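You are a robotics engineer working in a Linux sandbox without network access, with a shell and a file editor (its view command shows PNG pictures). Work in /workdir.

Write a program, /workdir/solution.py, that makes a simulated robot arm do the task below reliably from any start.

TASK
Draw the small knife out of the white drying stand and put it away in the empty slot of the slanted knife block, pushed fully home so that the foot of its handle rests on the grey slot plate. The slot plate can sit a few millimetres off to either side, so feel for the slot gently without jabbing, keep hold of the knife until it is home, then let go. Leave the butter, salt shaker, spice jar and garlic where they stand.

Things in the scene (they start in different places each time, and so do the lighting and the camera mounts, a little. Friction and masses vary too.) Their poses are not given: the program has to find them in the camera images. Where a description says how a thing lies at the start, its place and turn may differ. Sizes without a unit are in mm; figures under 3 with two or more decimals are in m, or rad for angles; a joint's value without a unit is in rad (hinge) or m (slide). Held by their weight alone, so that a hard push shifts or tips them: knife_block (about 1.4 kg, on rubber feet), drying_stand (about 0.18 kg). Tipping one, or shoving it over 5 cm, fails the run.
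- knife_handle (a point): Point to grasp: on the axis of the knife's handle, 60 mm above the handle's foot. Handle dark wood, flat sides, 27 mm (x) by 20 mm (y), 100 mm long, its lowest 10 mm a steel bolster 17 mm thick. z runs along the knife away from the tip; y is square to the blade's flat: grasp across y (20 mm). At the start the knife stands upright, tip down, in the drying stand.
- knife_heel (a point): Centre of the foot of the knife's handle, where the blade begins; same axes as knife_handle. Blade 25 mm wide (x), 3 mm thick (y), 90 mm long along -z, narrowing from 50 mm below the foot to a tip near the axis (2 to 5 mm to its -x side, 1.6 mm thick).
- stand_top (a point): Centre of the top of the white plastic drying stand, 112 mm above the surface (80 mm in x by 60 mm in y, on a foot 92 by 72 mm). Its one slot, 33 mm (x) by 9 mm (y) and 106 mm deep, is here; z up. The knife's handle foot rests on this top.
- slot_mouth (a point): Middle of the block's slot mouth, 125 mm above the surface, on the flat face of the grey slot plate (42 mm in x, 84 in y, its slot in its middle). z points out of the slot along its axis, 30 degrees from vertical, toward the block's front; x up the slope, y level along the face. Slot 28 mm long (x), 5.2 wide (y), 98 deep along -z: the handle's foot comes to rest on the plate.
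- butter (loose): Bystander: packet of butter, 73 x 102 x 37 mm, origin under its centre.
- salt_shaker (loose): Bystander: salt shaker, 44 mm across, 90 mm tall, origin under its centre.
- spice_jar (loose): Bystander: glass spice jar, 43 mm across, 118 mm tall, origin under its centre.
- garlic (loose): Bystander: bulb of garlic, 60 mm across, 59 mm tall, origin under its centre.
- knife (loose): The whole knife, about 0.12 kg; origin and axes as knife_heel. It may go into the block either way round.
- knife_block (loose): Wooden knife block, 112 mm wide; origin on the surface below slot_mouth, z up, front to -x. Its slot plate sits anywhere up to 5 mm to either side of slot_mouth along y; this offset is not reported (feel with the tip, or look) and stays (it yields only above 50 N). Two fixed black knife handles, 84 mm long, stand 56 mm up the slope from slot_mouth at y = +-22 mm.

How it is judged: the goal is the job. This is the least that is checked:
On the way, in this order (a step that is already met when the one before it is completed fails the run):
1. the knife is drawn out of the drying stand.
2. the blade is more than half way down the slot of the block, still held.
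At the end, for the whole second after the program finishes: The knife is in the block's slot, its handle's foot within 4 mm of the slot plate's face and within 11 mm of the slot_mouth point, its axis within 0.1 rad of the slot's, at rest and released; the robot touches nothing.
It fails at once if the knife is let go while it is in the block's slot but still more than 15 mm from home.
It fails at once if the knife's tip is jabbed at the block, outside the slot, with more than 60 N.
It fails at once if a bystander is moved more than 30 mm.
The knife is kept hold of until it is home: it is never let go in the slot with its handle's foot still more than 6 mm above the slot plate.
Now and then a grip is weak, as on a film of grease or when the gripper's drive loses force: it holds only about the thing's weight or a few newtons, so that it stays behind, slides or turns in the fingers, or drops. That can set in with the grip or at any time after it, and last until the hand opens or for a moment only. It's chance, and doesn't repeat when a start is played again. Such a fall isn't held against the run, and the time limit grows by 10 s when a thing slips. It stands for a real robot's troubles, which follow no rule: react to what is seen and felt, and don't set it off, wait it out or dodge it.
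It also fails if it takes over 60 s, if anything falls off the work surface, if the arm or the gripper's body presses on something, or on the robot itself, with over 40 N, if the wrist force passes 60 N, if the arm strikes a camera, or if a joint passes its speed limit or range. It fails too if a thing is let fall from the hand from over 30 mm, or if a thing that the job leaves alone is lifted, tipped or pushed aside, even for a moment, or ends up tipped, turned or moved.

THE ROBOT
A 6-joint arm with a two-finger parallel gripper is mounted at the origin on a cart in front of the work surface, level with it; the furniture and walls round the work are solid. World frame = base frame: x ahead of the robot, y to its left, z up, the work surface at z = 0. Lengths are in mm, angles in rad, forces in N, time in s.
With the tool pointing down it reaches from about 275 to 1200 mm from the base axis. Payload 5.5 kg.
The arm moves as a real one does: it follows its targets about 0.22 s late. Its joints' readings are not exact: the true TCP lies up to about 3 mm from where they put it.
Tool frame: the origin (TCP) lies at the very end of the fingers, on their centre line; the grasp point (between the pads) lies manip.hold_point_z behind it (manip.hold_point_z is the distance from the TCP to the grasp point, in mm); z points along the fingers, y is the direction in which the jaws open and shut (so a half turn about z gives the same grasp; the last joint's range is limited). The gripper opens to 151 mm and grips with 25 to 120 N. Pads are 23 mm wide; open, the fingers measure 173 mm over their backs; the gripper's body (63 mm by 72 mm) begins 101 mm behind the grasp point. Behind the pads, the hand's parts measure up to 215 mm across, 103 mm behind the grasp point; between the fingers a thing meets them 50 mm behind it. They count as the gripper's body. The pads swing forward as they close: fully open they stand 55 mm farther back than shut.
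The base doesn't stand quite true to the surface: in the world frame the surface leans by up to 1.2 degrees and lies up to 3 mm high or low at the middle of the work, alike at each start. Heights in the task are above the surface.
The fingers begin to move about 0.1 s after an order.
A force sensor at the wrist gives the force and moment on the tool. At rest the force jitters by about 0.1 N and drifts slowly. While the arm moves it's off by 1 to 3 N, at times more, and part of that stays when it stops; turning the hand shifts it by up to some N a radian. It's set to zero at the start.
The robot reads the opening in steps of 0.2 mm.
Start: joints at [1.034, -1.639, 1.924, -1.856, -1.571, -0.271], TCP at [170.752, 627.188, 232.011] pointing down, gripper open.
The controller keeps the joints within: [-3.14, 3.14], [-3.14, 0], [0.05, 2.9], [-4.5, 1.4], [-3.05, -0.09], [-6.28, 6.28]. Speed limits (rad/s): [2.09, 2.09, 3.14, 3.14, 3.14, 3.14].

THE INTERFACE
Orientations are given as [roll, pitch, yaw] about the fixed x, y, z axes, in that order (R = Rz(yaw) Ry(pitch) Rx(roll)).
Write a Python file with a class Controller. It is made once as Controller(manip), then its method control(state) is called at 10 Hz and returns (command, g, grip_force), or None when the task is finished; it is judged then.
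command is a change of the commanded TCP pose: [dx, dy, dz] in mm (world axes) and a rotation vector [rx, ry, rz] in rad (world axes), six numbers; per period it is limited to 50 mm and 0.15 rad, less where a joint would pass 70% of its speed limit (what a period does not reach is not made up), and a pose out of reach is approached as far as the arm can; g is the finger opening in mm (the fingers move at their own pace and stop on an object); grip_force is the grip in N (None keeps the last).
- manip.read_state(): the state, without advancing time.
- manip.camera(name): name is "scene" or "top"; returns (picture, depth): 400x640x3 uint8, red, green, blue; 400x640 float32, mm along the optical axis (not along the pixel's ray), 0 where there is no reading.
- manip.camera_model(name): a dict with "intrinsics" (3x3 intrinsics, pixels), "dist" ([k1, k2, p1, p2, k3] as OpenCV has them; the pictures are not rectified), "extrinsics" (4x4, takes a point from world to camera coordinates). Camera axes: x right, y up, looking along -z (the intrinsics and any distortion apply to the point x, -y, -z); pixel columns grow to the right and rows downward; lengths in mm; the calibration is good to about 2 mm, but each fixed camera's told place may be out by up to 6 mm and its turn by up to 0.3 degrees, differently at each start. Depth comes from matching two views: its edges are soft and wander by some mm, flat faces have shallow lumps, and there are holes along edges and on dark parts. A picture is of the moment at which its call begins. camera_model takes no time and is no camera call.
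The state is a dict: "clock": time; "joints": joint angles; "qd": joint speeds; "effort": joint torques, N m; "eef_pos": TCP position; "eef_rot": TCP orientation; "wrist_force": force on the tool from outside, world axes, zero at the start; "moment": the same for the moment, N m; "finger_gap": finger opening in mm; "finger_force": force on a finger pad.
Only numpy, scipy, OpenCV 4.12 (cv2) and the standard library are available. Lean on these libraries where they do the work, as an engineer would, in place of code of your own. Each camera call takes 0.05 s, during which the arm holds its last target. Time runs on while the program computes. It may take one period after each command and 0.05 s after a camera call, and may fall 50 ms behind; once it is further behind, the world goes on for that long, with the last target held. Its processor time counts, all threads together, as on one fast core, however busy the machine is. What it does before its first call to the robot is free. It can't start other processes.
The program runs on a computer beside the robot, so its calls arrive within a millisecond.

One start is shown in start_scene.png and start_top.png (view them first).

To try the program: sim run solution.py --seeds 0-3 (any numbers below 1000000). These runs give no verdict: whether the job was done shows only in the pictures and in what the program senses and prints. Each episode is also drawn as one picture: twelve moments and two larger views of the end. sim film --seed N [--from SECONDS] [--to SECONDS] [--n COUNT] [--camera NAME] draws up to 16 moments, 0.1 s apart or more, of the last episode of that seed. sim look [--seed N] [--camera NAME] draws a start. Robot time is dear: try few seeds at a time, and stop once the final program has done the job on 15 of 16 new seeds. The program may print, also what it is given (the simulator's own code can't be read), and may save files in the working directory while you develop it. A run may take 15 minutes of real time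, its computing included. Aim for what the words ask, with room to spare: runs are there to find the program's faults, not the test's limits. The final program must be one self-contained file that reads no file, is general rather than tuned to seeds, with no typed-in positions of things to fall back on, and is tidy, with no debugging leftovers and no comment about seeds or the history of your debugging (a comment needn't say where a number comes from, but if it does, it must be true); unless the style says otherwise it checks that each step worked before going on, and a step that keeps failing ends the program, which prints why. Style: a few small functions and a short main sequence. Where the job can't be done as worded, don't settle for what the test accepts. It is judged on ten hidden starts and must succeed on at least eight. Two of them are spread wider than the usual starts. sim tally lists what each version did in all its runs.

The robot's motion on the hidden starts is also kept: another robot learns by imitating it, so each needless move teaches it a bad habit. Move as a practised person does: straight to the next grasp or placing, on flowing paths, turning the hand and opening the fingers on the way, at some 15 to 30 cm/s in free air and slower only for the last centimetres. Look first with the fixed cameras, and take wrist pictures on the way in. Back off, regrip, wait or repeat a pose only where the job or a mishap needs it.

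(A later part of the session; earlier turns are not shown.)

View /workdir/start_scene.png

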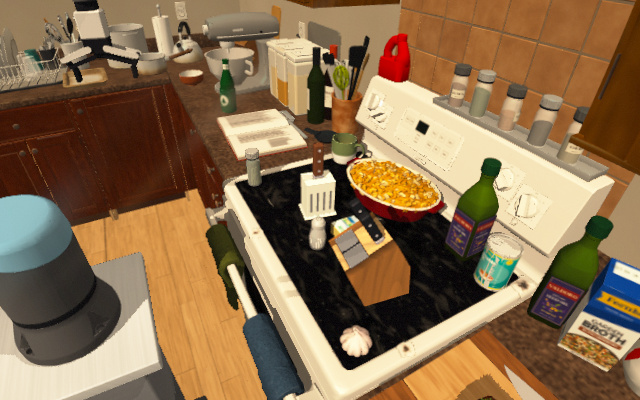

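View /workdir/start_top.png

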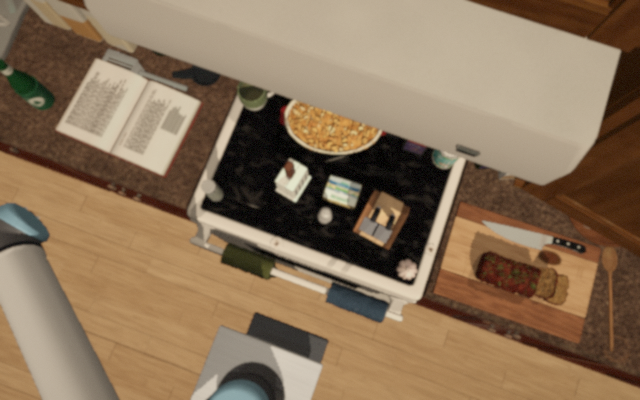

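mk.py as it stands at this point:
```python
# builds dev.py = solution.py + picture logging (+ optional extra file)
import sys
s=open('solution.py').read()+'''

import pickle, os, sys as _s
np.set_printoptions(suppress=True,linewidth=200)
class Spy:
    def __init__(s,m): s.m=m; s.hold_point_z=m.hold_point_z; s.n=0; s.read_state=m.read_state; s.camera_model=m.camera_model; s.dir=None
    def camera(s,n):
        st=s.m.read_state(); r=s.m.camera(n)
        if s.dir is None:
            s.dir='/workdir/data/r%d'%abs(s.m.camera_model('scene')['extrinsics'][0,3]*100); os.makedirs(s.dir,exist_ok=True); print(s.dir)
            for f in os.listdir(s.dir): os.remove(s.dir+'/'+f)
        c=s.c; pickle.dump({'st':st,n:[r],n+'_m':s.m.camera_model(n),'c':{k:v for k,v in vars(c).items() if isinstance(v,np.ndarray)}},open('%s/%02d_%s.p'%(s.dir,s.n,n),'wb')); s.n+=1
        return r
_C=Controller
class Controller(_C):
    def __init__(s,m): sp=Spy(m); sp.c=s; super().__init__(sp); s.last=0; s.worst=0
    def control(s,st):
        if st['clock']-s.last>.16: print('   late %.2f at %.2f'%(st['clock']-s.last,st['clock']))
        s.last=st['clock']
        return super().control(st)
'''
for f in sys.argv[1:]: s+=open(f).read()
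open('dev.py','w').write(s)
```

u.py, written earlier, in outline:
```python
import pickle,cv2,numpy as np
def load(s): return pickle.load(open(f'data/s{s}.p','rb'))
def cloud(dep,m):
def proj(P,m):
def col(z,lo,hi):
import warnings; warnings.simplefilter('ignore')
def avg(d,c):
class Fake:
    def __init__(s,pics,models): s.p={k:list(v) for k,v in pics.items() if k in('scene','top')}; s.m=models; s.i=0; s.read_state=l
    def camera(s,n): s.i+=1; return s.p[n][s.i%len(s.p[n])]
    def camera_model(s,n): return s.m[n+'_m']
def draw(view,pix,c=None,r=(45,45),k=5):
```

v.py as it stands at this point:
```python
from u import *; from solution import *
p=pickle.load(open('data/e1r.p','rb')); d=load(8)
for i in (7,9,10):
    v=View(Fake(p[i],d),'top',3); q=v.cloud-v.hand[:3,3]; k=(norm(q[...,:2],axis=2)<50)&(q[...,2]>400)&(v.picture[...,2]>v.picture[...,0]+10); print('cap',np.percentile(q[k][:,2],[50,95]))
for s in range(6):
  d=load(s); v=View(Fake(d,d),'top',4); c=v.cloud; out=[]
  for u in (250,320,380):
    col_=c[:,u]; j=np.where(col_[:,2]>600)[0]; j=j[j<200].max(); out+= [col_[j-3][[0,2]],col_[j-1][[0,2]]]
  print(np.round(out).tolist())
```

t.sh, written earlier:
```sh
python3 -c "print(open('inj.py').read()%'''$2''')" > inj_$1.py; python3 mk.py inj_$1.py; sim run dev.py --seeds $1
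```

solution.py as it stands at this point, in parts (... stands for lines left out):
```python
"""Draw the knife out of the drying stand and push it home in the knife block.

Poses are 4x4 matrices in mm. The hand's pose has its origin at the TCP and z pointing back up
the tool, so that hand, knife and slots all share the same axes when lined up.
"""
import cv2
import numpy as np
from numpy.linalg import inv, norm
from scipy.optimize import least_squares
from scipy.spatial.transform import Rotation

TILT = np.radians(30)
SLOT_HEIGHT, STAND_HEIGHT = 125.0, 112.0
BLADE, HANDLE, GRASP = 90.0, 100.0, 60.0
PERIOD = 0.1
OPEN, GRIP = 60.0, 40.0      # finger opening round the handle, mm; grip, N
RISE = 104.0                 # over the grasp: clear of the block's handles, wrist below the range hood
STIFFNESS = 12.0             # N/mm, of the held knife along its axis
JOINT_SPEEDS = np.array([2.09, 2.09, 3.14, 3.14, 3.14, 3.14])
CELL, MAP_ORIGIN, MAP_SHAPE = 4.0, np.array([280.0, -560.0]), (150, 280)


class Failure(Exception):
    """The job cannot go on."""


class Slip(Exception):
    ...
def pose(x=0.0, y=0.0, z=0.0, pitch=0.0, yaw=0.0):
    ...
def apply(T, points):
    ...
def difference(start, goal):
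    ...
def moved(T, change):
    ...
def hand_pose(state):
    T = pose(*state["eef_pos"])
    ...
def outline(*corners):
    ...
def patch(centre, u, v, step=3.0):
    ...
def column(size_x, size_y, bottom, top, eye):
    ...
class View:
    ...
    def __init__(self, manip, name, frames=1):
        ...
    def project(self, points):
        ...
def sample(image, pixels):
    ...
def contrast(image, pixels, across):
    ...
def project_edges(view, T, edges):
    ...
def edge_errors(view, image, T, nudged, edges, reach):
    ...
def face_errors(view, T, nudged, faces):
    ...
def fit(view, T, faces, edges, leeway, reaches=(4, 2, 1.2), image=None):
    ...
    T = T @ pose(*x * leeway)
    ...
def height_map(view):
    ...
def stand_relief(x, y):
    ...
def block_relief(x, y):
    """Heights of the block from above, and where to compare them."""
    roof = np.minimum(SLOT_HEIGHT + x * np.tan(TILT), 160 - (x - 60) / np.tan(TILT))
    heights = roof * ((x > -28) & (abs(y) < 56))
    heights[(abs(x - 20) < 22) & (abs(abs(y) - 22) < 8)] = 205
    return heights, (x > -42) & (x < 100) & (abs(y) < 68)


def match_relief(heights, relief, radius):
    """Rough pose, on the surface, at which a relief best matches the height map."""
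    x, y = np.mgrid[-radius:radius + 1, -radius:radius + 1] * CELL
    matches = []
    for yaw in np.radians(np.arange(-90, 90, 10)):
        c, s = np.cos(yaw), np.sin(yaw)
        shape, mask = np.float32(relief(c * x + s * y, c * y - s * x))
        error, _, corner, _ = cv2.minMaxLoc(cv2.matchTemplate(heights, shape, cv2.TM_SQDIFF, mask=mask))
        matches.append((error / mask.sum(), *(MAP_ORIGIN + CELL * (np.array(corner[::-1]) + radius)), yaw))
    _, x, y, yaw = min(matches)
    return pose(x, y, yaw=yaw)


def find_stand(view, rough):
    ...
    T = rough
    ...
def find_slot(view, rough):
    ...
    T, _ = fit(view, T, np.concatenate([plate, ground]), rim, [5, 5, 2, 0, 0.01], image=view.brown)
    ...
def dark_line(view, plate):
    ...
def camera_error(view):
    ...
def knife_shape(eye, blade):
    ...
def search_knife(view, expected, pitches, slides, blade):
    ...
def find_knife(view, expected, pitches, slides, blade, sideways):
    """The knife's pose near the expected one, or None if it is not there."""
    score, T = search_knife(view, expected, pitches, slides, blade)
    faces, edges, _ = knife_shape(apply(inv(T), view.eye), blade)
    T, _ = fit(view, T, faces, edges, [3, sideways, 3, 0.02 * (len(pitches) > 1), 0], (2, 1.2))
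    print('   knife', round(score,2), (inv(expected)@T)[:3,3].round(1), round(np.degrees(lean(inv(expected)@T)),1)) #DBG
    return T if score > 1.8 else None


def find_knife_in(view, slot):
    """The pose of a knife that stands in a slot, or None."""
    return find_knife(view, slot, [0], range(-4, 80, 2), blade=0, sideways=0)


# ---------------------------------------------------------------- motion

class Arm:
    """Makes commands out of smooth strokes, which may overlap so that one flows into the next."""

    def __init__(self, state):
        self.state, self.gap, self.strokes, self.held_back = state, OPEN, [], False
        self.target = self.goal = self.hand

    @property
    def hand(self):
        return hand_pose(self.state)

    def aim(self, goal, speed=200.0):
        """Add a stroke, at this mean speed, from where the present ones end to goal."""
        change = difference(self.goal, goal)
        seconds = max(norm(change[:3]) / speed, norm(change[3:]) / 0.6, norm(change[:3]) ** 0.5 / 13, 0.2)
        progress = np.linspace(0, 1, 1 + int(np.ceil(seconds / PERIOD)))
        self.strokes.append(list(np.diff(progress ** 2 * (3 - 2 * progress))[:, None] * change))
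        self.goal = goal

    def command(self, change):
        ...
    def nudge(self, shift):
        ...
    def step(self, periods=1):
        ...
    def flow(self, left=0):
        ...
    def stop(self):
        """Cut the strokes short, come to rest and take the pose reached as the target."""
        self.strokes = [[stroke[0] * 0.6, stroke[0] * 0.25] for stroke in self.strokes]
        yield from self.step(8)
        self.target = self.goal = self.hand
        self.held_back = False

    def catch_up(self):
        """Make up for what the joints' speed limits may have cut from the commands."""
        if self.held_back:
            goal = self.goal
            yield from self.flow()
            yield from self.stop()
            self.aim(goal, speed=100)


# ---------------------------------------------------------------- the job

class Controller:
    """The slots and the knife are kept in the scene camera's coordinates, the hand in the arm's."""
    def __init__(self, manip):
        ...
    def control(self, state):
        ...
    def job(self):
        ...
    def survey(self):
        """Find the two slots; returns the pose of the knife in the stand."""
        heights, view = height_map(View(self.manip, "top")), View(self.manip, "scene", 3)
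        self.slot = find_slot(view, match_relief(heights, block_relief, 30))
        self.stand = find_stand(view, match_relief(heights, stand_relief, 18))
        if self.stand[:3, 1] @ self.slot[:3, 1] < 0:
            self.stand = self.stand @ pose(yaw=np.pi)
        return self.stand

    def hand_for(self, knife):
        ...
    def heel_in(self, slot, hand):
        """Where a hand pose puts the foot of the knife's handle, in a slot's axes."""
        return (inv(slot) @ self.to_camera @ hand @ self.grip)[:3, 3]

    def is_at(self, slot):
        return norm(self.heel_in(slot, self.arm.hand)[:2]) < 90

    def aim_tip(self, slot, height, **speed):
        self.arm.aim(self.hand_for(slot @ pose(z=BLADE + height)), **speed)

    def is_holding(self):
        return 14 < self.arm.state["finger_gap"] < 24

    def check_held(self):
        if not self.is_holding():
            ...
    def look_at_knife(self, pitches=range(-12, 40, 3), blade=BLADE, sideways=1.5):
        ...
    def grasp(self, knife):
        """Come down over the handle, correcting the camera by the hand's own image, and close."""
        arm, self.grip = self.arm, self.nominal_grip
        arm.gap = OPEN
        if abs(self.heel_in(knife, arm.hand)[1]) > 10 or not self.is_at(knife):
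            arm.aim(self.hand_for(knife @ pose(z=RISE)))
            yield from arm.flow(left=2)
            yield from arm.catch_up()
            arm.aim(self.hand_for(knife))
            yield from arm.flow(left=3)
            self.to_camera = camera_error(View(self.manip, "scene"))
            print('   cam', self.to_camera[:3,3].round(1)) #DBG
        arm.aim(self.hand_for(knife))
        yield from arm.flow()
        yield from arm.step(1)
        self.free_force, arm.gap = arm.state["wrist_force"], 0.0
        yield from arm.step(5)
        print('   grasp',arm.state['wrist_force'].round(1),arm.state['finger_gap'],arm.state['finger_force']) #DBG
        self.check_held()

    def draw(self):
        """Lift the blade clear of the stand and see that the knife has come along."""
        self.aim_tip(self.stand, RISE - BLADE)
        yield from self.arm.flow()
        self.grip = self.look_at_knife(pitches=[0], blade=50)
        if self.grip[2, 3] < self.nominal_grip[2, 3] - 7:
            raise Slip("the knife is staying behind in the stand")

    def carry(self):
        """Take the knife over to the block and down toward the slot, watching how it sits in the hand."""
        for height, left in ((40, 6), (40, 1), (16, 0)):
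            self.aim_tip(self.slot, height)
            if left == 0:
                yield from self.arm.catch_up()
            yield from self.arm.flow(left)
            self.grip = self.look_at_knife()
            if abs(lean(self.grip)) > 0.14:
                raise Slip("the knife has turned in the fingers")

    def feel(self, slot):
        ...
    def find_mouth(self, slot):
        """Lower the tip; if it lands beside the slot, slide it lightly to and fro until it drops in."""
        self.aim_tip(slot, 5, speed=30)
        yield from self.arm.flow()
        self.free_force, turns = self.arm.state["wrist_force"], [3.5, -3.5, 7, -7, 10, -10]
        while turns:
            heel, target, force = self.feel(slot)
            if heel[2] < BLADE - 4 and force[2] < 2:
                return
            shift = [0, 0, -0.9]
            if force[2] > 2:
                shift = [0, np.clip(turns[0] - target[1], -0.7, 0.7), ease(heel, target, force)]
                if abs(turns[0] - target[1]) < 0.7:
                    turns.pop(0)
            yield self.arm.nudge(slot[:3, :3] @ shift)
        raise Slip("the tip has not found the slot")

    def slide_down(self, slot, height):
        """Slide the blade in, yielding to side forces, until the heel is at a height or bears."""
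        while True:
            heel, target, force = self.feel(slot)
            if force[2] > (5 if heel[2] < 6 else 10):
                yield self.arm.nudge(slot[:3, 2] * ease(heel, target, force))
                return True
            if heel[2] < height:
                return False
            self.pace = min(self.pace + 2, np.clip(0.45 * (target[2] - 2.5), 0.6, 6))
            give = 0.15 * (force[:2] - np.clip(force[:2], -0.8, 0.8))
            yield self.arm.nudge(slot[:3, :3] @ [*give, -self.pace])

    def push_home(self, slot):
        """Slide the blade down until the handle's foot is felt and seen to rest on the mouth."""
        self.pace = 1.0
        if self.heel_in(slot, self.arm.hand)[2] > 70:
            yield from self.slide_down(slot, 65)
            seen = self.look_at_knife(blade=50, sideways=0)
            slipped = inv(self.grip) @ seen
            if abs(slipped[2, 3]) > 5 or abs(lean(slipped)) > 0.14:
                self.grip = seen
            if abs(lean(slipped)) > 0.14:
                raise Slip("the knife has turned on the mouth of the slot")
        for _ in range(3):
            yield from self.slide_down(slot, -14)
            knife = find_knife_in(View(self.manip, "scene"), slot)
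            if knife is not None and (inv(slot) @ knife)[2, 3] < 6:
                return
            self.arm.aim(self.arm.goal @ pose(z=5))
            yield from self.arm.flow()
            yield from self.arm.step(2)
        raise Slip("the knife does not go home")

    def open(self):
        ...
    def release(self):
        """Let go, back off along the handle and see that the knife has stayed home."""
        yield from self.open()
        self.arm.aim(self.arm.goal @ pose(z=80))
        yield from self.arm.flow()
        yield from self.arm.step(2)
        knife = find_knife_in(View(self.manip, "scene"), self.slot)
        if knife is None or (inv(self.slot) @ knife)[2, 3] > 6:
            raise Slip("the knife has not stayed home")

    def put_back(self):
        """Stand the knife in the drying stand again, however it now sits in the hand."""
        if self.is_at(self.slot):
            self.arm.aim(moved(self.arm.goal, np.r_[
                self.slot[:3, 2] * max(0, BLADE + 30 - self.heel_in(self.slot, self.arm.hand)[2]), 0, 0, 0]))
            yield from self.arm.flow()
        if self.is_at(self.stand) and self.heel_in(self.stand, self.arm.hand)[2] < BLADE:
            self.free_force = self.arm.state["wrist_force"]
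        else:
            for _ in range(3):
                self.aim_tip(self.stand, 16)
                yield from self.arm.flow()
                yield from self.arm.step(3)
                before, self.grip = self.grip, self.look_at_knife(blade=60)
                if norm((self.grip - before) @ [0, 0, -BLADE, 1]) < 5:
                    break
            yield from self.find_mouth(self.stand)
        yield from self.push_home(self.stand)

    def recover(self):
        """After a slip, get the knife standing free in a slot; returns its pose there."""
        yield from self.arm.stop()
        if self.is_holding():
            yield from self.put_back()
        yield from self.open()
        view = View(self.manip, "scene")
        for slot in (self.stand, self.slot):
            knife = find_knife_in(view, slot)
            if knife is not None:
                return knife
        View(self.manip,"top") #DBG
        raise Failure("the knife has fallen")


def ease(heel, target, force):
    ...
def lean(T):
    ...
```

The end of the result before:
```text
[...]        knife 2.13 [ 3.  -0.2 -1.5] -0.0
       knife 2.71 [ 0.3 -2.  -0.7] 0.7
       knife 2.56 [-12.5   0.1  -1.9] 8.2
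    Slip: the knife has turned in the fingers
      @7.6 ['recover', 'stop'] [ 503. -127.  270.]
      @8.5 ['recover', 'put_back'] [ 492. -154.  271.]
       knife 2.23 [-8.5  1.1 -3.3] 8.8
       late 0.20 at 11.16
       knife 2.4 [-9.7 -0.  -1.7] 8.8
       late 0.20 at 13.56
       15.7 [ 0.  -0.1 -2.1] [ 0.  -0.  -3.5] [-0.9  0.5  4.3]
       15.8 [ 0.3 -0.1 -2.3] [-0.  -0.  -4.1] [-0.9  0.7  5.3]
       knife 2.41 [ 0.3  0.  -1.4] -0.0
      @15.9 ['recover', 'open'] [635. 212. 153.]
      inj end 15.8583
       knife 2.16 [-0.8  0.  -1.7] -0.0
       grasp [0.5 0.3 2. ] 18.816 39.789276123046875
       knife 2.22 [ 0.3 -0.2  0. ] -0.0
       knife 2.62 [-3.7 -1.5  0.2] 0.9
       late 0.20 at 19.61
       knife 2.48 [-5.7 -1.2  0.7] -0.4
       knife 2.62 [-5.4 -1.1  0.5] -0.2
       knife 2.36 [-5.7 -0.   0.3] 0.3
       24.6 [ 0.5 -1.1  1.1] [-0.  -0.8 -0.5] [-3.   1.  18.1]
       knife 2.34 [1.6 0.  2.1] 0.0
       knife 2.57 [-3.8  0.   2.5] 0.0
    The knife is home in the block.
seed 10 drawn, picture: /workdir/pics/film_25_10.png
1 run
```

```bash
cd /workdir; bash t.sh 11 "'carry',0.3,19.985,99"; cat > inj_s.py <<'E'

_E=Controller
class Controller(_E):
    def survey(s):
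        k=super().survey(); s.slot=s.slot@pose(y=4.5); return k
E
python3 -c "print(open('inj.py').read()%'''\"draw\",0.0,20.3,0.35''')" > inj_x.py; python3 mk.py inj_s.py inj_x.py; sim run dev.py --seeds 12
```

```text
seed 11: ran (14.35 s, 0.25 s of it while the program computed)
  peaks (forces smoothed over 0.04 s; joint_speed as a share of its limit): {'wrist_N': 6.69, 'joint_speed': 0.4}
  printed:
    /workdir/data/r48517
       late 0.55 at 0.55
       cam [-6.6 -0.3 -0.1]
       grasp [-1.5 -0.   6.6] 18.816 40.79357028007507
       knife 2.64 [ 0.6 -0.7 -2. ] 0.0
       knife 0.95 [-25.2   0.5  -9.3] 24.8
    Slip: the knife is not to be seen in the hand
      @7.2 ['recover', 'stop'] [520. -17. 266.]
      @8.1 ['recover', 'put_back'] [480. -81. 268.]
       knife 1.57 [-42.8  -0.1 -18.8] 33.0
    Slip: the knife is not to be seen in the hand
      @10.3 ['recover', 'stop'] [648. 190. 258.]
      @11.2 ['recover', 'put_back'] [649. 192. 258.]
       knife 1.57 [-17.2   0.2  -9.1] 8.7
    Slip: the knife is not to be seen in the hand
      @11.7 ['recover', 'stop'] [649. 192. 257.]
      @12.5 ['recover', 'put_back'] [649. 192. 257.]
       knife 1.56 [-17.5   0.2  -9.1] 8.6
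    Slip: the knife is not to be seen in the hand
    Giving up: the knife keeps slipping
seed 11 drawn, picture: /workdir/pics/film_26_11.png
1 run
seed 12: ran (26.31 s, 0.31 s of it while the program computed)
  peaks (forces smoothed over 0.04 s; joint_speed as a share of its limit): {'wrist_N': 19.4, 'joint_speed': 0.34}
  printed:
    /workdir/data/r49701
       late 0.56 at 0.56
       cam [-4.7 -1.7  0.4]
       grasp [-0.7  1.2  7.2] 18.816 40.566262006759644
      inj end 6.5083
       knife 2.34 [  0.9  -1.9 -32.7] -0.0
    Slip: the knife is staying behind in the stand
      @6.9 ['recover', 'stop'] [ 562. -150.  234.]
      @7.8 ['recover', 'put_back'] [ 561. -149.  256.]
       knife 2.73 [  0.8   0.  -35.2] -1.0
       9.8 [ 1.1 -1.9  1.8] [ 0.8 -1.9  0.1] [-1.7  0.   8.5]
       knife 2.84 [ 1.4 -0.   0.1] -0.0
      @9.9 ['recover', 'open'] [ 561. -150.  186.]
       knife 2.87 [1.7 0.  0.1] -0.0
       grasp [-1.   0.3  5.3] 18.816 39.92648184299469
       knife 2.5 [-0.8 -1.1 -0.3] -0.0
       knife 2.47 [ 0.5 -2.7 -2.2] 0.3
       knife 2.07 [-0.8 -2.5 -4.2] -0.7
       knife 2.19 [-0.8 -3.4 -4.4] -0.8
       15.6 [-0.1 -0.1 89.7] [-0.   0.  87.8] [-0.3  0.3  1.9]
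       15.7 [ 0.4  0.  89.1] [-0.   0.  86.9] [-0.7 -0.2  8. ]
       15.8 [ 0.8  0.1 88.6] [-0.   0.7 89.2] [-1.2 -0.5 12.1]
       15.9 [ 0.6  0.3 88.7] [-0.   1.4 89. ] [-1.3 -0.8  8.5]
       16.0 [ 0.5  0.7 89. ] [-0.   2.1 88.9] [-1.  -1.3  6.9]
       16.1 [ 0.4  1.3 89.1] [-0.   2.8 89. ] [-0.5 -1.1  6.3]
       16.2 [ 0.4  1.9 89.2] [-0.   3.5 89.1] [-0.2 -1.2  5.8]
       16.3 [ 0.4  2.5 89.2] [-0.   2.8 89.1] [-0.1 -1.1  5.1]
       16.4 [ 0.4  2.7 89.3] [-0.   2.1 89.1] [-0.1 -0.8  4.8]
       16.5 [ 0.4  2.5 89.3] [-0.   1.4 89.1] [-0.1 -0.3  4.4]
       16.6 [ 0.4  2.1 89.3] [-0.   0.7 89.1] [-0.1  0.5  4.2]
       16.7 [ 0.4  1.5 89.3] [-0.   0.  89.1] [0. 1. 4.]
       16.8 [ 0.3  0.9 89.3] [-0.  -0.7 89.1] [-0.2  1.2  4. ]
       16.9 [ 0.3  0.2 89.3] [-0.  -1.4 89.1] [-0.2  1.5  4.1]
       17.0 [ 0.3 -0.5 89.4] [-0.  -2.1 89.1] [-0.2  1.4  3.9]
       17.1 [ 0.3 -1.2 89.4] [-0.  -2.8 89.1] [-0.3  1.2  3.9]
       17.2 [ 0.3 -1.9 89.4] [-0.  -3.5 89.2] [-0.3  1.2  4. ]
       17.3 [ 0.3 -2.5 89.4] [-0.  -2.8 89.1] [-0.4  1.2  3.8]
       17.4 [ 0.3 -2.7 89.4] [-0.  -2.1 89.2] [-0.4  1.   3.4]
       17.5 [ 0.3 -2.5 89.4] [-0.  -1.4 89.1] [-0.3  0.5  3.6]
       17.6 [ 0.3 -2.1 89.3] [-0.  -0.7 89.1] [-0.3 -0.1  3.9]
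       17.7 [ 0.3 -1.5 89.3] [-0.   0.  89.1] [-0.1 -1.2  4.5]
       17.8 [ 0.4 -0.9 89.3] [-0.   0.7 89.2] [-0.5 -1.1  4.6]
       17.9 [ 0.3 -0.2 89.3] [-0.   1.4 89.2] [-0.3 -1.1  4.5]
       18.0 [ 0.3  0.5 89.3] [-0.   2.1 89.2] [-0.2 -1.   4.4]
       18.1 [ 0.3  1.2 89.4] [-0.   2.8 89.2] [-0.4 -1.1  4.2]
       18.2 [ 0.3  1.9 89.3] [-0.   3.5 89.2] [-0.3 -0.9  4.2]
       18.3 [ 0.3  2.6 89.3] [-0.   4.2 89.2] [-0.3 -0.6  4.1]
       18.4 [ 0.3  3.3 89.3] [-0.   4.9 89.1] [ 0.  -0.9  4.2]
       18.5 [ 0.3  4.  89.3] [-0.   5.6 89.1] [-0.4 -0.9  3.9]
       18.6 [ 0.3  4.7 89.3] [-0.   6.3 89.1] [-0.2 -1.3  4.1]
       18.7 [ 0.3  5.4 89.3] [-0.   7.  89.1] [ 0.2 -0.9  4.1]
       18.8 [ 0.3  6.  89.3] [-0.   6.3 89.1] [-0.  -0.7  4.1]
       18.9 [ 0.3  6.2 89.3] [-0.   5.6 89.1] [-0.1 -0.9  4.2]
       19.0 [ 0.3  6.  89.3] [-0.   4.9 89.1] [ 0.1 -0.3  4. ]
       19.1 [ 0.3  5.6 89.3] [-0.   4.2 89.1] [-0.1  0.2  4.1]
       19.2 [ 0.3  5.  89.3] [-0.   3.5 89.1] [-0.1  1.5  4. ]
       19.3 [ 0.3  4.4 89.3] [-0.   2.8 89.1] [-0.2  1.5  4. ]
       19.4 [ 0.3  3.7 89.3] [-0.   2.1 89.1] [0.  1.4 4. ]
       19.5 [ 0.3  3.  89.3] [-0.   1.4 89.1] [-0.2  1.3  4. ]
       19.6 [ 0.3  2.3 89.3] [-0.   0.7 89.1] [-0.3  1.3  3.9]
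       19.7 [ 0.3  1.6 89.3] [-0.   0.  89.1] [-0.2  1.2  4. ]
       19.8 [ 0.3  0.9 89.3] [-0.  -0.7 89.1] [-0.1  1.3  3.8]
       19.9 [ 0.3  0.2 89.3] [-0.  -1.4 89.1] [-0.1  1.3  3.9]
       20.0 [ 0.3 -0.5 89.4] [-0.  -2.1 89.1] [-0.3  1.3  3.9]
       20.1 [ 0.3 -1.2 89.4] [-0.  -2.8 89.1] [-0.4  1.5  4.3]
       20.2 [ 0.4 -1.9 89.4] [-0.  -3.5 89.2] [0.1 1.4 4.1]
       20.3 [ 0.3 -2.6 89.4] [-0.  -4.2 89.2] [-0.1  1.5  4. ]
       knife 2.31 [-1.5  0.  -5.5] -2.1
       late 0.20 at 21.81
       23.6 [ 0.  -5.  -0.4] [-0.  -4.9 -1.7] [-1.8 -0.8  8.7]
       knife 2.64 [-1.2  0.  -2.2] -0.0
       knife 2.85 [-5.1  0.  -1.4] -0.0
    The knife is home in the block.
seed 12 drawn, picture: /workdir/pics/film_27_12.png
1 run
```

```bash
cd /workdir; cat > v.py <<'E'
from u import *; from solution import *; import glob
ims=[]
for dn in ('r48517','r49701'):
  for f in sorted(glob.glob('data/'+dn+'/*scene.p'))[4:][:8]:
    d=pickle.load(open(f,'rb')); v=View(Fake(d,d),'scene'); c=d['c']; E=c['to_camera']@v.hand@c['nominal_grip']
    ims.append(draw(v,v.project(apply(E,np.array([[0,0,0],[0,0,-90.],[0,0,60]]))),r=(40,50),k=4))
sheet(ims,5)
E
python3 v.py
```

View /workdir/o.png

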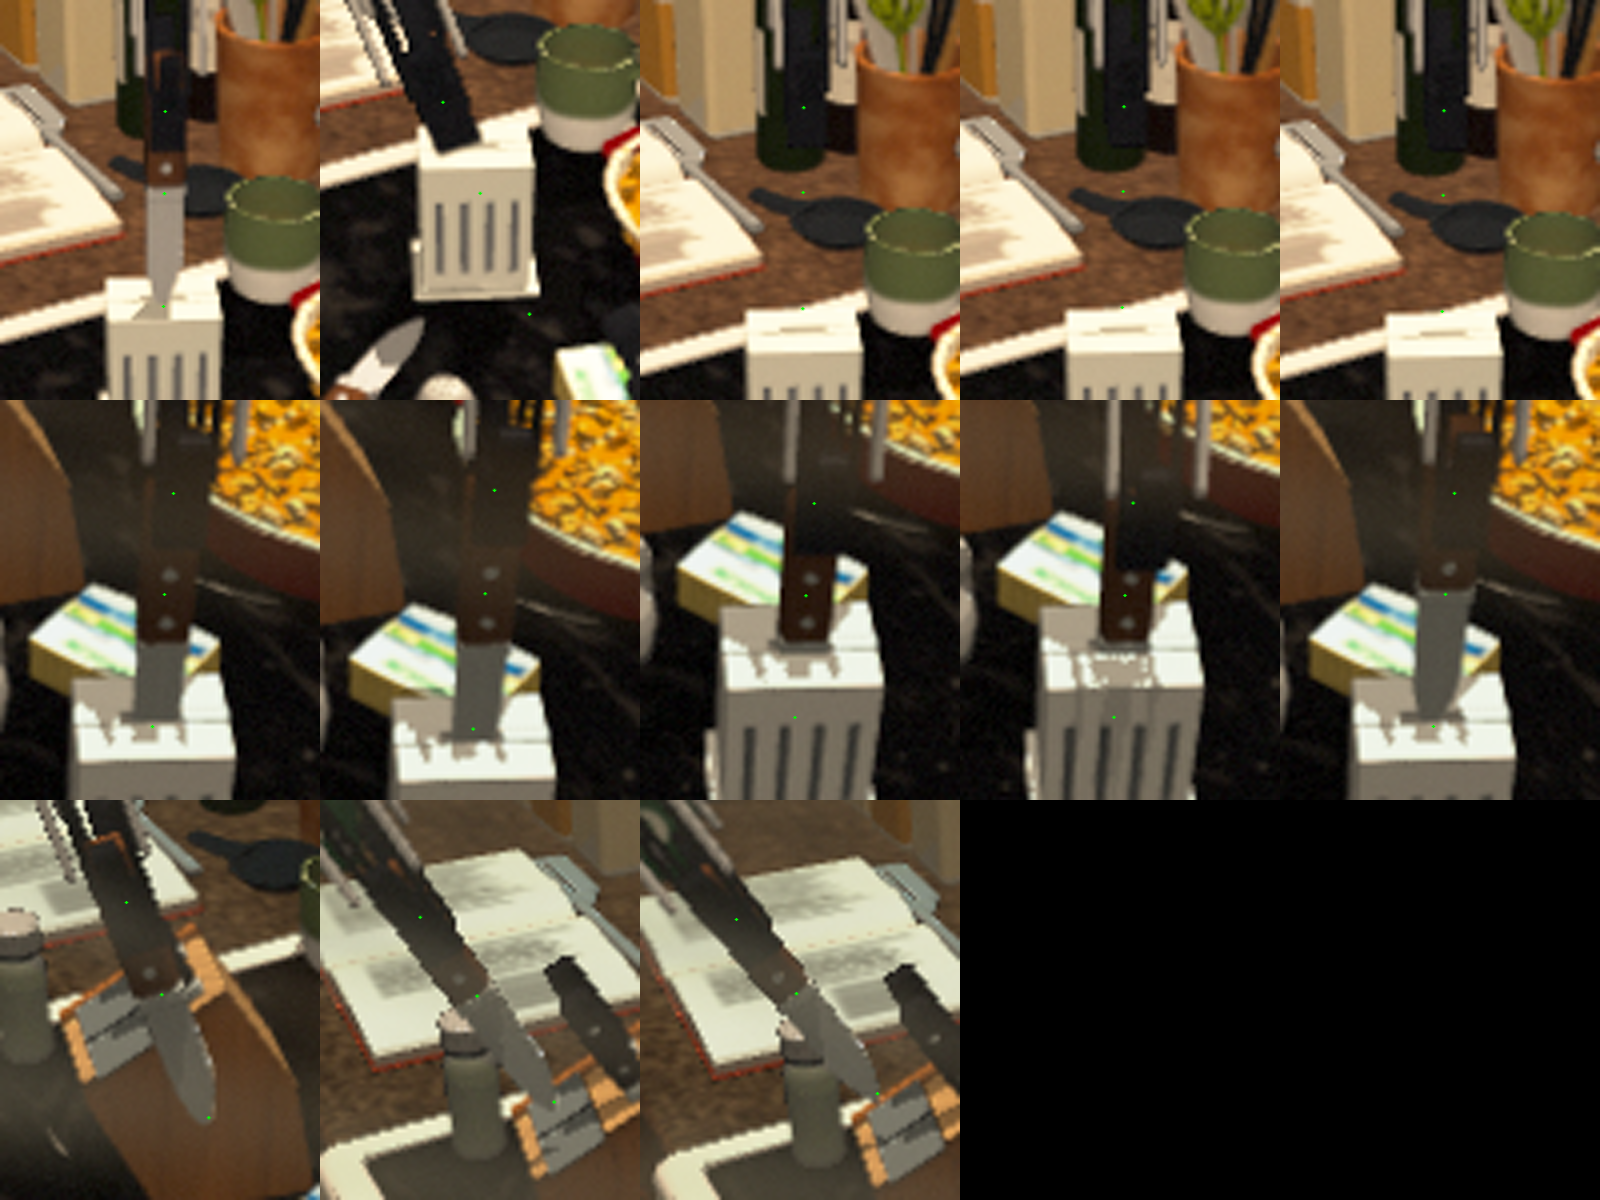

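```bash
cd /workdir; python3 - <<'E'
s=open('solution.py').read()
def rep(a,b):
    global s
    assert s.count(a)==1,(a,s.count(a)); s=s.replace(a,b)
rep("score > 1.8","score > 1.7")
rep("[3.5, -3.5, 7, -7, 10, -10]","[5, -5, 9, -9]")
rep("-0.7, 0.7), ease","-0.9, 0.9), ease"); rep("target[1]) < 0.7","target[1]) < 0.9")
rep('["finger_gap"] < 24','["finger_gap"] < 30')
rep("def match_relief(heights, relief, radius):",'''def fallen_relief(x, y):
    """Heights of the knife lying flat with its handle along +x, and where to compare them."""
    return (abs(y) < 13) * (10 * (abs(x - 12) < 88) + 10 * (abs(x - 50) < 50)), abs(y) < 24


def match_relief(heights, relief, radius, yaws=range(-90, 90, 10)):''')
rep("np.radians(np.arange(-90, 90, 10))","np.radians(yaws)")
rep("# ---------------------------------------------------------------- motion",'''def find_fallen_knife(view, heights_before):
    """The pose of the knife lying on the surface or leaning on something low, seen from the top."""
    added = np.clip(height_map(view) - heights_before, 0, 22)
    T = match_relief(added, fallen_relief, 28, range(0, 360, 8))
    along = np.arange(15.0, 86, 5)
    for _ in range(2):
        spine = sample(view.cloud, view.project(apply(T, np.outer(along, [1, 0, 0]) + [0, 0, 10]))[None])[0]
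        x, _, z = apply(inv(T), spine[np.isfinite(spine[:, 2])]).T
        if len(x) < 5:
            raise Failure("the knife has fallen out of sight")
        slope, height = np.polyfit(x, z, 1)
        T = T @ pose(z=height - 10, pitch=-slope * (abs(slope) > 0.08))
    knife = find_knife(view, T @ LYING, range(-9, 10, 3), range(-20, 21, 2), BLADE, sideways=3)
    if knife is None:
        raise Failure("the knife has fallen out of sight")
    return knife


def grasp_for_fallen(knife, heights):
    """A hand pose across the fallen knife's handle, leaning toward its end, that clears its neighbours."""
    parts = [(13, 36, 0, 50), (24, 62, 50, 250), (70, 70, 260, 460)]  # half sizes in x and y, from and to z
    hull = np.concatenate([np.mgrid[-x:x:7j, -y:y:13j, low:high:12j].reshape(3, -1).T for x, y, low, high in parts])
    for tilt in np.radians([45, 35, 25]):
        for along in (45, 70, 25):
            hand = knife @ inv(LYING) @ pose(x=along, z=11.5 * np.sin(tilt) - 5, pitch=tilt)
            points = apply(hand, hull)
            below = sample(heights, ((points[:, :2] - MAP_ORIGIN) / CELL)[None, :, ::-1])[0]
            if not (below > np.maximum(points[:, 2] - 3, 14)).any() and 240 < norm(apply(hand, WRIST)[:2]) < 780:
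                return hand if hand[0, 0] > 0 else hand @ pose(yaw=np.pi)
    raise Failure("the knife has fallen where the hand cannot get at it")


# ---------------------------------------------------------------- motion''')
rep("CELL, MAP_ORIGIN, MAP_SHAPE =",'''WRIST = np.array([0, 0, 400.0])  # in the hand's axes
LYING = np.eye(4)[[2, 0, 1, 3]]  # the knife on its flat, handle along +x
CELL, MAP_ORIGIN, MAP_SHAPE =''')
rep('''        heights, view = height_map(View(self.manip, "top")), View(self.manip, "scene", 3)
        self.slot = find_slot(view, match_relief(heights, block_relief, 30))
        self.stand = find_stand(view, match_relief(heights, stand_relief, 18))
''','''        self.heights, view = height_map(View(self.manip, "top", 2)), View(self.manip, "scene", 3)
        self.slot = find_slot(view, match_relief(self.heights, block_relief, 30))
        self.stand = find_stand(view, match_relief(self.heights, stand_relief, 18))
''')
rep('''        View(self.manip,"top") #DBG
        raise Failure("the knife has fallen")
''','''        yield from self.pick_up()
        yield from self.stand_up()
        raise Slip("the knife has been picked up")
''')
a=s.index("    def recover(self)"); b=s.index("def ease(")
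s=s[:a]+'''    def pick_up(self):
        """Clear the top camera's view, find the fallen knife and take it across its handle."""
        arm = self.arm
        yield from arm.go(moved(arm.goal, np.r_[0, 0, max(0, SAFE_HEIGHT - arm.goal[2, 3]), 0, 0, 0]), left=2)
        yield from arm.go(pose(z=SAFE_HEIGHT - arm.start[2, 3]) @ arm.start)
        heights, view = self.heights, View(self.manip, "top", 3)
        self.survey()
        self.heights = heights
        stand = find_stand(view, self.stand @ pose(z=-STAND_HEIGHT))
        knife = find_fallen_knife(view, heights)
        hand = grasp_for_fallen(knife, heights)
        self.grip = inv(hand) @ knife
        hand = self.hand_for(pose(*(self.stand - stand)[:3, 3]) @ knife)
        print('   fallen',knife.round(2),hand.round(2),(self.stand - stand)[:3, 3]) #DBG
        arm.gap = 48.0
        yield from arm.go(pose(z=SAFE_HEIGHT - hand[2, 3]) @ hand)
        yield from arm.go(pose(z=15) @ hand, left=2)
        yield from arm.go(hand, speed=20)
        yield from self.close()
        yield from arm.go(pose(z=SAFE_HEIGHT - hand[2, 3]) @ hand)

    def stand_up(self):
        """Turn the picked-up knife upright, the wrist on the robot's side, and leave it in the stand."""
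        self.check_held()
        slot = min((self.stand, self.stand @ pose(yaw=np.pi)), key=lambda T: T[0, 1])
        yield from self.arm.go(pose(*(self.arm.goal + self.stand)[:2, 3] / 2, SAFE_HEIGHT))
        yield from self.arm.go(self.hand_for(slot @ pose(z=BLADE + 16)))
        yield from self.find_mouth(slot)
        yield from self.slide_down(slot, -6)
        yield from self.open()
        yield from self.arm.go(self.arm.goal @ pose(z=115))

    def standing_knife(self):
        view = View(self.manip, "scene")
        knife = find_knife_in(view, self.stand)
        return find_knife_in(view, self.slot) if knife is None else knife

    def recover(self):
        """After a slip, get the knife standing free in a slot; returns its pose there."""
        yield from self.arm.stop()
        if self.is_holding():
            yield from self.put_back()
        yield from self.open()
        knife = self.standing_knife()
        if knife is None:
            yield from self.pick_up()
            yield from self.stand_up()
            knife = self.standing_knife()
        if knife is None:
            raise Slip("the knife is not back in the stand")
        return knife


'''+s[b:]
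rep('''        yield from arm.flow()
        yield from arm.step(1)
        self.free_force, arm.gap = arm.state["wrist_force"], 0.0
        yield from arm.step(5)
''','''        yield from arm.flow()
        yield from self.close()

    def close(self):
        arm = self.arm
        yield from arm.step(1)
        self.free_force, arm.gap = arm.state["wrist_force"], 0.0
        yield from arm.step(5)
''')
rep('''    def catch_up(self):
        """Make up for what the joints' speed limits may have cut from the commands."""
        if self.held_back:
            goal = self.goal
            yield from self.flow()
            yield from self.stop()
            self.aim(goal, speed=100)
''','''    def go(self, goal, left=0, speed=200.0):
        """Move to goal, making up for what the joints' speed limits may cut from the commands."""
        self.aim(goal, speed)
        yield from self.flow(left)
        if self.held_back:
            yield from self.flow()
            yield from self.stop()
            self.aim(goal, speed=100)
            yield from self.flow(left)
''')
rep("def aim(self, goal, speed=200.0)","def aim(self, goal, speed)")
rep("self.target = self.goal = self.hand\n\n    @prop","self.start = self.target = self.goal = self.hand\n\n    @prop")
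rep('''            arm.aim(self.hand_for(knife @ pose(z=RISE)))
            yield from arm.flow(left=2)
            yield from arm.catch_up()
            arm.aim(self.hand_for(knife))
            yield from arm.flow(left=3)
''','''            yield from arm.go(self.hand_for(knife @ pose(z=RISE)), left=2)
            yield from arm.go(self.hand_for(knife), left=3)
''')
rep('''        arm.aim(self.hand_for(knife))
        yield from arm.flow()
''','''        yield from arm.go(self.hand_for(knife))
''')
rep('''    def aim_tip(self, slot, height, **speed):
        self.arm.aim(self.hand_for(slot @ pose(z=BLADE + height)), **speed)
''','''    def move_tip(self, slot, height, **how):
        """Line the knife up with a slot, its tip at a height above the mouth."""
        yield from self.arm.go(self.hand_for(slot @ pose(z=BLADE + height)), **how)
''')
rep('''        self.aim_tip(self.stand, RISE - BLADE)
        yield from self.arm.flow()
''','''        yield from self.move_tip(self.stand, RISE - BLADE)
''')
rep('''            self.aim_tip(self.slot, height)
            if left == 0:
                yield from self.arm.catch_up()
            yield from self.arm.flow(left)
''','''            yield from self.move_tip(self.slot, height, left=left)
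''')
rep('''        self.aim_tip(slot, 5, speed=30)
        yield from self.arm.flow()
''','''        yield from self.move_tip(slot, 5, speed=30)
''')
rep('''            self.arm.aim(self.arm.goal @ pose(z=5))
            yield from self.arm.flow()
''','''            yield from self.arm.go(self.arm.goal @ pose(z=5))
''')
rep('''        self.arm.aim(self.arm.goal @ pose(z=80))
        yield from self.arm.flow()
''','''        yield from self.arm.go(self.arm.goal @ pose(z=80))
''')
rep('''            self.arm.aim(moved(self.arm.goal, np.r_[
                self.slot[:3, 2] * max(0, BLADE + 30 - self.heel_in(self.slot, self.arm.hand)[2]), 0, 0, 0]))
            yield from self.arm.flow()
''','''            rise = max(0, BLADE + 30 - self.heel_in(self.slot, self.arm.hand)[2])
            yield from self.arm.go(pose(*self.slot[:3, 2] * rise) @ self.arm.goal, speed=80)
''')
rep('''                self.aim_tip(self.stand, 16)
                yield from self.arm.flow()
''','''                yield from self.move_tip(self.stand, 16)
''')
rep("        yield from self.arm.go(self.hand_for(slot @ pose(z=BLADE + 16)))\n","        yield from self.move_tip(slot, 16)\n")
rep("moved(arm.goal, np.r_[0, 0, max(0, SAFE_HEIGHT - arm.goal[2, 3]), 0, 0, 0])","pose(z=max(0, SAFE_HEIGHT - arm.goal[2, 3])) @ arm.goal")
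rep("STIFFNESS = 12.0 ","SAFE_HEIGHT = STAND_HEIGHT + RISE + 44\nSTIFFNESS = 12.0 ")
# pace
rep("        self.pace = 1.0\n","")
rep('''        while True:
            heel, target, force = self.feel(slot)
            if force[2] > (5''','''        pace = 2.0
        while True:
            heel, target, force = self.feel(slot)
            if force[2] > (5''')
s=s.replace("self.pace","pace")
open('solution.py','w').write(s)
E
bash t.sh 11 "'carry',0.3,21,0.7"
```

```text
seed 11: ran (43.73 s, 1.23 s of it while the program computed)
  peaks (forces smoothed over 0.04 s; joint_speed as a share of its limit): {'wrist_N': 6.83, 'joint_speed': 0.54}
  printed:
    /workdir/data/r48517
       late 0.63 at 0.63
       cam [-5.9  0.7 -0.4]
       grasp [-1.4  0.   6.9] 18.816 40.811898708343506
       knife 2.65 [ 0.6 -1.1 -1.9] 0.0
      inj end 6.9333
    Slip: the knife is not between the fingers
      @7.3 ['recover', 'stop'] [519. -18. 266.]
      @8.1 ['recover', 'open'] [479. -81. 268.]
       knife 1.4 [ 3.6  0.  13.7] -0.0
       knife 1.32 [ 2.8  0.  41.8] -0.0
      @8.4 ['recover', 'pick_up'] [479. -81. 268.]
       knife 2.99 [ 4.3 -1.2  0.5] -6.4
       fallen [[  0.37   0.    -0.93 537.59]
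     [ -0.93   0.    -0.37 100.01]
     [  0.     1.     0.     7.22]
     [  0.     0.     0.     1.  ]] [[  0.66  -0.37  -0.66 522.1 ]
     [  0.26   0.93  -0.26  92.12]
     [  0.71   0.     0.71  10.25]
     [  0.     0.     0.     1.  ]] [ 1.85210426  2.00702993 -0.51118633]
       late 0.82 at 13.20
       grasp [-0.4 -0.  -0.2] 0.0 0.0
    Slip: the knife is not between the fingers
      @18.8 ['recover', 'stop'] [542.  86.  29.]
      @19.6 ['recover', 'open'] [542.  86.  29.]
       knife 1.41 [-7.8  0.  11.7] -0.0
       knife 1.32 [ 3.1  0.  41.9] -0.0
      @19.9 ['recover', 'pick_up'] [542.  86.  29.]
       knife 2.99 [-3.3  0.1 -3. ] 0.4
       fallen [[  0.35   0.    -0.94 537.71]
     [ -0.94   0.    -0.35 100.13]
     [  0.     1.     0.     7.51]
     [  0.     0.     0.     1.  ]] [[  0.66  -0.35  -0.66 522.07]
     [  0.25   0.94  -0.25  92.74]
     [  0.71   0.     0.71  10.89]
     [  0.     0.     0.     1.  ]] [ 1.89534177  2.00378232 -0.16208535]
       late 0.82 at 25.07
       grasp [-0.5 -0.1 -0. ] 0.0 0.0
    Slip: the knife is not between the fingers
      @30.6 ['recover', 'stop'] [542.  89.  30.]
      @31.4 ['recover', 'open'] [542.  89.  30.]
       knife 1.4 [-7.6  0.  11.5] -0.0
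       knife 1.33 [ 2.8 -0.  41.9] 0.0
      @31.7 ['recover', 'pick_up'] [542.  89.  30.]
       knife 2.98 [-2.4 -0.4  6.1] 1.9
       fallen [[  0.37   0.    -0.93 537.44]
     [ -0.93   0.    -0.37 100.17]
     [  0.     1.     0.     7.6 ]
     [  0.     0.     0.     1.  ]] [[  0.66  -0.37  -0.66 522.05]
     [  0.26   0.93  -0.26  92.2 ]
     [  0.71   0.     0.71  10.96]
     [  0.     0.     0.     1.  ]] [ 1.90171166  2.04439703 -0.17977496]
       late 0.81 at 36.83
       grasp [-0.3 -0.1 -0. ] 0.0 0.0
    Slip: the knife is not between the fingers
    Giving up: the knife keeps slipping
seed 11 drawn, picture: /workdir/pics/film_28_11.png
1 run
```

```bash
cd /workdir; python3 - <<'E'
s=open('solution.py').read()
def rep(a,b):
    global s
    assert s.count(a)==1,(a,s.count(a)); s=s.replace(a,b)
a=s.index("def grasp_for_fallen"); b=s.index("# ---------------------------------------------------------------- motion")
s=s[:a]+'''def has_room(hand, heights):
    """Whether the hand and wrist clear the height map at this pose, with the arm not folded up."""
    parts = [(13, 36, 0, 50), (24, 62, 50, 250), (70, 70, 260, 460)]  # half sizes in x and y, span in z
    hull = np.concatenate([np.mgrid[-x:x:7j, -y:y:13j, low:high:12j].reshape(3, -1).T for x, y, low, high in parts])
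    points, wrist = apply(hand, hull), apply(hand, WRIST)
    below = sample(heights, ((points[:, :2] - MAP_ORIGIN) / CELL)[None, :, ::-1])[0]
    return not (below > np.maximum(points[:, 2] - 3, 14)).any() and norm(wrist[:2]) > 340 and wrist[0] < 780


def plan_pick_up(knife, stand, heights):
    """A leaning grip across the fallen knife's handle, and the way round to stand the knife up."""
    slots = sorted((stand, stand @ pose(yaw=np.pi)), key=lambda slot: slot[0, 1])
    for tilt, along, slot in product(np.radians([45, 35, 25, 15]), (45, 70, 25), slots):
        hand = knife @ inv(LYING) @ pose(x=along, z=11.5 * np.sin(tilt) - 5, pitch=tilt)
        grip = inv(hand if hand[0, 0] > 0 else hand @ pose(yaw=np.pi)) @ knife
        if has_room(hand, heights) and has_room(slot @ inv(grip), heights):
            return grip, slot
    raise Failure("the knife has fallen where the hand cannot get at it")


'''+s[b:]
rep("import cv2\n","from itertools import product\n\nimport cv2\n")
a=s.index("        heights, view = self.heights, View"); b=s.index("        arm.gap = 48.0")
s=s[:a]+'''        before, view = self.heights, View(self.manip, "top", 3)
        self.survey()
        to_scene = pose(*(self.stand - find_stand(view, self.stand @ pose(z=-STAND_HEIGHT)))[:3, 3])
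        knife = to_scene @ find_fallen_knife(view, before)
        self.heights = np.minimum(before, self.heights)
        self.grip, slot = plan_pick_up(knife, self.stand, self.heights)
        hand = self.hand_for(knife)
        print('   fallen',knife[:3,2:].T.round(2).tolist(),hand[:3,2:].T.round(2).tolist(),to_scene[:3, 3]) #DBG
'''+s[b:]
rep('''        yield from arm.go(pose(z=SAFE_HEIGHT - hand[2, 3]) @ hand)

    def stand_up(self):
        """Turn the picked-up knife upright, the wrist on the robot's side, and leave it in the stand."""
        self.check_held()
        slot = min((self.stand, self.stand @ pose(yaw=np.pi)), key=lambda T: T[0, 1])
''','''        yield from arm.go(pose(z=SAFE_HEIGHT - hand[2, 3]) @ hand)
        self.check_held()
        return slot

    def stand_up(self, slot):
        """Turn the picked-up knife upright and leave it in the stand."""
''')
rep('''            yield from self.pick_up()
            yield from self.stand_up()
''','''            slot = yield from self.pick_up()
            yield from self.stand_up(slot)
''')
open('solution.py','w').write(s)
E
bash t.sh 11 "'carry',0.3,21,0.7"
```

```text
seed 11: stopped at 33.12 s: the program stopped with an error, or used up its computing time (33.12 s, 0.57 s of it while the program computed)
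  peaks (forces smoothed over 0.04 s; joint_speed as a share of its limit): {'wrist_N': 41.98, 'joint_speed': 0.42}
  printed:
    Traceback (most recent call last):
      File "/workdir/dev.py", line 701, in control
        r=super().control(st)
      File "/workdir/dev.py", line 694, in control
        return super().control(st)
               ~~~~~~~~~~~~~~~^^^^
      File "/workdir/dev.py", line 430, in control
        return next(self.steps, None)
      File "/workdir/dev.py", line 440, in job
        knife = yield from self.recover()
                ^^^^^^^^^^^^^^^^^^^^^^^^^
      File "/workdir/dev.py", line 655, in recover
        yield from self.put_back()
      File "/workdir/dev.py", line 613, in put_back
        yield from self.push_home(self.stand)
      File "/workdir/dev.py", line 570, in push_home
        seen = self.look_at_knife(blade=50, sideways=0)
      File "/workdir/dev.py", line 489, in look_at_knife
        knife = find_knife(view, hand @ self.nominal_grip, pitches, range(-56, 15, 2), blade, sideways)
      File "/workdir/dev.py", line 303, in find_knife
        score, T = search_knife(view, expected, pitches, slides, blade)
                   ~~~~~~~~~~~~^^^^^^^^^^^^^^^^^^^^^^^^^^^^^^^^^^^^^^^^
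      File "/workdir/dev.py", line 292, in search_knife
        there = norm(sample(view.cloud, view.project(apply(T, faces[::3, 0])) + shifts) - points, axis=2) < 12
                                        ~~~~~~~~~~~~^^^^^^^^^^^^^^^^^^^^^^^^^
      File "/workdir/dev.py", line 123, in project
        return pixels.reshape(points.shape[:-1] + (2,))
               ^^^^^^^^^^^^^^
    AttributeError: 'NoneType' object has no attribute 'reshape'
    /workdir/data/r48517
       late 0.62 at 0.62
       cam [-6.1  0.4 -0.3]
       grasp [-1.4  0.2  6.5] 18.816 40.7956337928772
       knife 2.5 [ 0.6 -0.9 -1.9] 0.0
      inj end 6.9167
    Slip: the knife is not between the fingers
      @7.3 ['recover', 'stop'] [520. -18. 266.]
      @8.1 ['recover', 'open'] [479. -81. 268.]
       knife 1.41 [-6.   0.  12.1] -0.0
       knife 1.32 [ 2.7  0.  42. ] -0.0
      @8.4 ['recover', 'pick_up'] [479. -81. 268.]
       knife 2.44 [-3.3 -8.2  0.2] -5.2
       fallen [[-0.92, -0.39, 0.0], [540.08, 104.8, 4.67]] [[-0.39, -0.16, 0.91], [504.69, 86.94, 4.86]] [ 1.77053515  1.98100323 -0.08771836]
       late 0.80 at 13.17
       grasp [-2.8 -0.1  8.4] 18.048000000000002 40.40390679272605
      @20.1 ['recover', 'stand_up'] [506.  86. 237.]
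       25.6 [-0.1  0.1 93.6] [ 0.  -0.  91.4] [0.9 0.4 5. ]
       26.5 [ 0.   1.1 88.2] [ 0.   0.9 86.3] [ 0.3 -0.5  2.1]
       26.6 [-0.1  1.1 87.6] [ 0.   1.8 87.9] [ 0.3 -0.4  3.3]
       26.7 [-0.   1.4 87.5] [ 0.   2.7 87.3] [ 0.2 -0.8  2.6]
       26.8 [-0.   2.  87.5] [ 0.   3.6 87.2] [ 0.1 -1.4  2.7]
       26.9 [-0.1  2.8 87.5] [ 0.   4.5 87.2] [ 0.1 -1.2  2.6]
       27.0 [-0.1  3.6 87.4] [ 0.   5.  87.1] [ 0.2 -1.2  2.6]
       27.1 [-0.1  4.3 87.4] [ 0.   4.1 87.1] [ 0.3 -1.4  3.5]
       27.2 [-0.1  4.3 87.4] [ 0.   3.2 87.2] [ 0.3 -1.1  3.4]
       27.3 [-0.1  4.  87.4] [ 0.   2.3 87.1] [ 0.3 -0.6  3.8]
       27.4 [-0.1  3.3 87.4] [ 0.   1.4 87.1] [0.4 0.4 3.9]
       27.5 [-0.2  2.5 87.3] [ 0.   0.5 87.1] [0.6 1.2 4. ]
       27.6 [-0.2  1.7 87.3] [ 0.  -0.4 87.1] [0.3 1.2 2.9]
       27.7 [-0.2  0.8 87.4] [ 0.  -1.3 87. ] [0.2 2.1 4. ]
       27.8 [-0.2 -0.1 87.3] [ 0.  -2.2 87.1] [0.4 1.8 4.4]
       27.9 [-0.2 -0.9 87.3] [ 0.  -3.1 87.1] [-0.2  1.   3.6]
       28.0 [-0.2 -1.9 87.3] [-0. -4. 87.] [0.5 1.9 4.6]
       28.1 [-0.2 -2.8 87.3] [-0.  -4.9 87.2] [0.4 1.6 4.3]
       28.2 [-0.2 -3.6 87.3] [ 0.  -5.  87.1] [0.2 0.6 3.1]
       28.3 [-0.2 -4.2 87.3] [ 0.  -4.1 87. ] [0.3 1.5 3.9]
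       28.4 [-0.2 -4.1 87.3] [ 0.  -3.2 87.1] [0.1 1.6 3.9]
       28.5 [-0.2 -3.7 87.3] [ 0.  -2.3 87.1] [0.4 0.9 3.4]
       28.6 [-0.2 -3.  87.3] [ 0.  -1.4 87. ] [0.3 0.  3.1]
       28.7 [-0.1 -2.2 87.2] [ 0.  -0.5 87. ] [-0.1 -0.9  2.7]
       28.8 [-0.1 -1.4 87.2] [ 0.   0.4 86.9] [ 0.1 -1.4  3. ]
       28.9 [-0.1 -0.5 87.2] [ 0.   1.3 86.9] [-0.1 -1.2  3.2]
       29.0 [-0.1  0.4 87.2] [ 0.   2.2 86.9] [-0.2 -1.3  3.4]
       29.1 [-0.1  1.3 87.2] [ 0.   3.1 86.9] [ 0.1 -1.5  3.3]
       29.2 [-0.1  2.2 87.2] [ 0.   4.  86.9] [ 0.3 -1.6  3.2]
       29.3 [-0.1  3.1 87.2] [ 0.   4.9 86.9] [-0.  -1.5  3.4]
       29.4 [-0.2  4.  87.2] [ 0.   5.8 86.9] [ 0.2 -1.6  3.5]
       29.5 [-0.1  4.9 87.2] [ 0.   6.7 86.9] [-0.1 -1.6  3.7]
       29.6 [-0.1  5.8 87.1] [ 0.   7.6 86.9] [ 0.  -1.4  3.5]
       29.7 [-0.1  6.7 87.2] [ 0.   8.5 86.9] [ 0.1 -1.5  3.5]
       29.8 [-0.1  7.6 87.2] [ 0.   9.  86.9] [ 0.2 -1.6  3.4]
       29.9 [-0.2  8.3 87.2] [ 0.   8.1 86.9] [ 0.2 -1.5  3.6]
       30.0 [-0.1  8.3 87.2] [ 0.   7.2 86.9] [-0.  -1.4  3.6]
       30.1 [-0.1  7.9 87.2] [ 0.   6.3 86.9] [ 0.5 -0.7  3.8]
       30.2 [-0.2  7.3 87.2] [ 0.   5.4 86.9] [0.6 0.  4.2]
       30.3 [-0.2  6.5 87.2] [ 0.   4.5 87. ] [0.6 1.  4.4]
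       30.4 [-0.2  5.7 87.2] [ 0.   3.6 87. ] [0.7 2.1 5.2]
       30.5 [-0.2  4.8 87.2] [ 0.   2.7 87.1] [0.3 1.6 4.4]
       30.6 [-0.2  3.9 87.2] [ 0.   1.8 87. ] [0.  0.9 3.7]
       30.7 [-0.2  3.1 87.2] [ 0.   0.9 87. ] [0.1 1.6 3.2]
       30.8 [-0.2  2.2 87.2] [ 0.  0. 87.] [0.3 2.  4.2]
       30.9 [-0.2  1.2 87.2] [ 0.  -0.9 87. ] [0.2 1.5 4. ]
       31.0 [-0.2  0.4 87.2] [ 0.  -1.8 87. ] [-0.2  1.8  3.1]
       31.1 [-0.2 -0.5 87.2] [ 0.  -2.7 86.9] [0.2 1.9 4.3]
       31.2 [-0.2 -1.5 87.2] [-0.  -3.6 87. ] [0.3 1.2 4. ]
       31.3 [-0.2 -2.3 87.2] [ 0.  -4.5 87. ] [0.  1.7 3.3]
       31.4 [-0.2 -3.3 87.2] [ 0.  -5.4 87. ] [0.3 1.9 4.3]
       31.5 [-0.2 -4.2 87.2] [-0.  -6.3 87. ] [0.1 1.2 3.8]
       31.6 [-0.2 -5.  87.2] [-0.  -7.2 87. ] [0.  1.4 3.3]
       31.7 [-0.2 -6.  87.2] [-0.  -8.1 87. ] [0.3 1.8 4.4]
       31.8 [-0.2 -6.9 87.2] [-0. -9. 87.] [0.  1.3 4. ]
    Slip: the tip has not found the slot
      @31.9 ['recover', 'stop'] [652. 198. 240.]
      @32.7 ['recover', 'put_back'] [652. 199. 240.]
       32.9 [ 0.5  8.9 86. ] [ 0.2  8.8 77.2] [-1.2 -0.7  8.3]
       33.0 [ 1.4  9.1 83.7] [ 0.1  8.8 71.2] [-1.4 -3.  25.8]
seed 11 drawn, picture: /workdir/pics/film_29_11.png
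1 run
```

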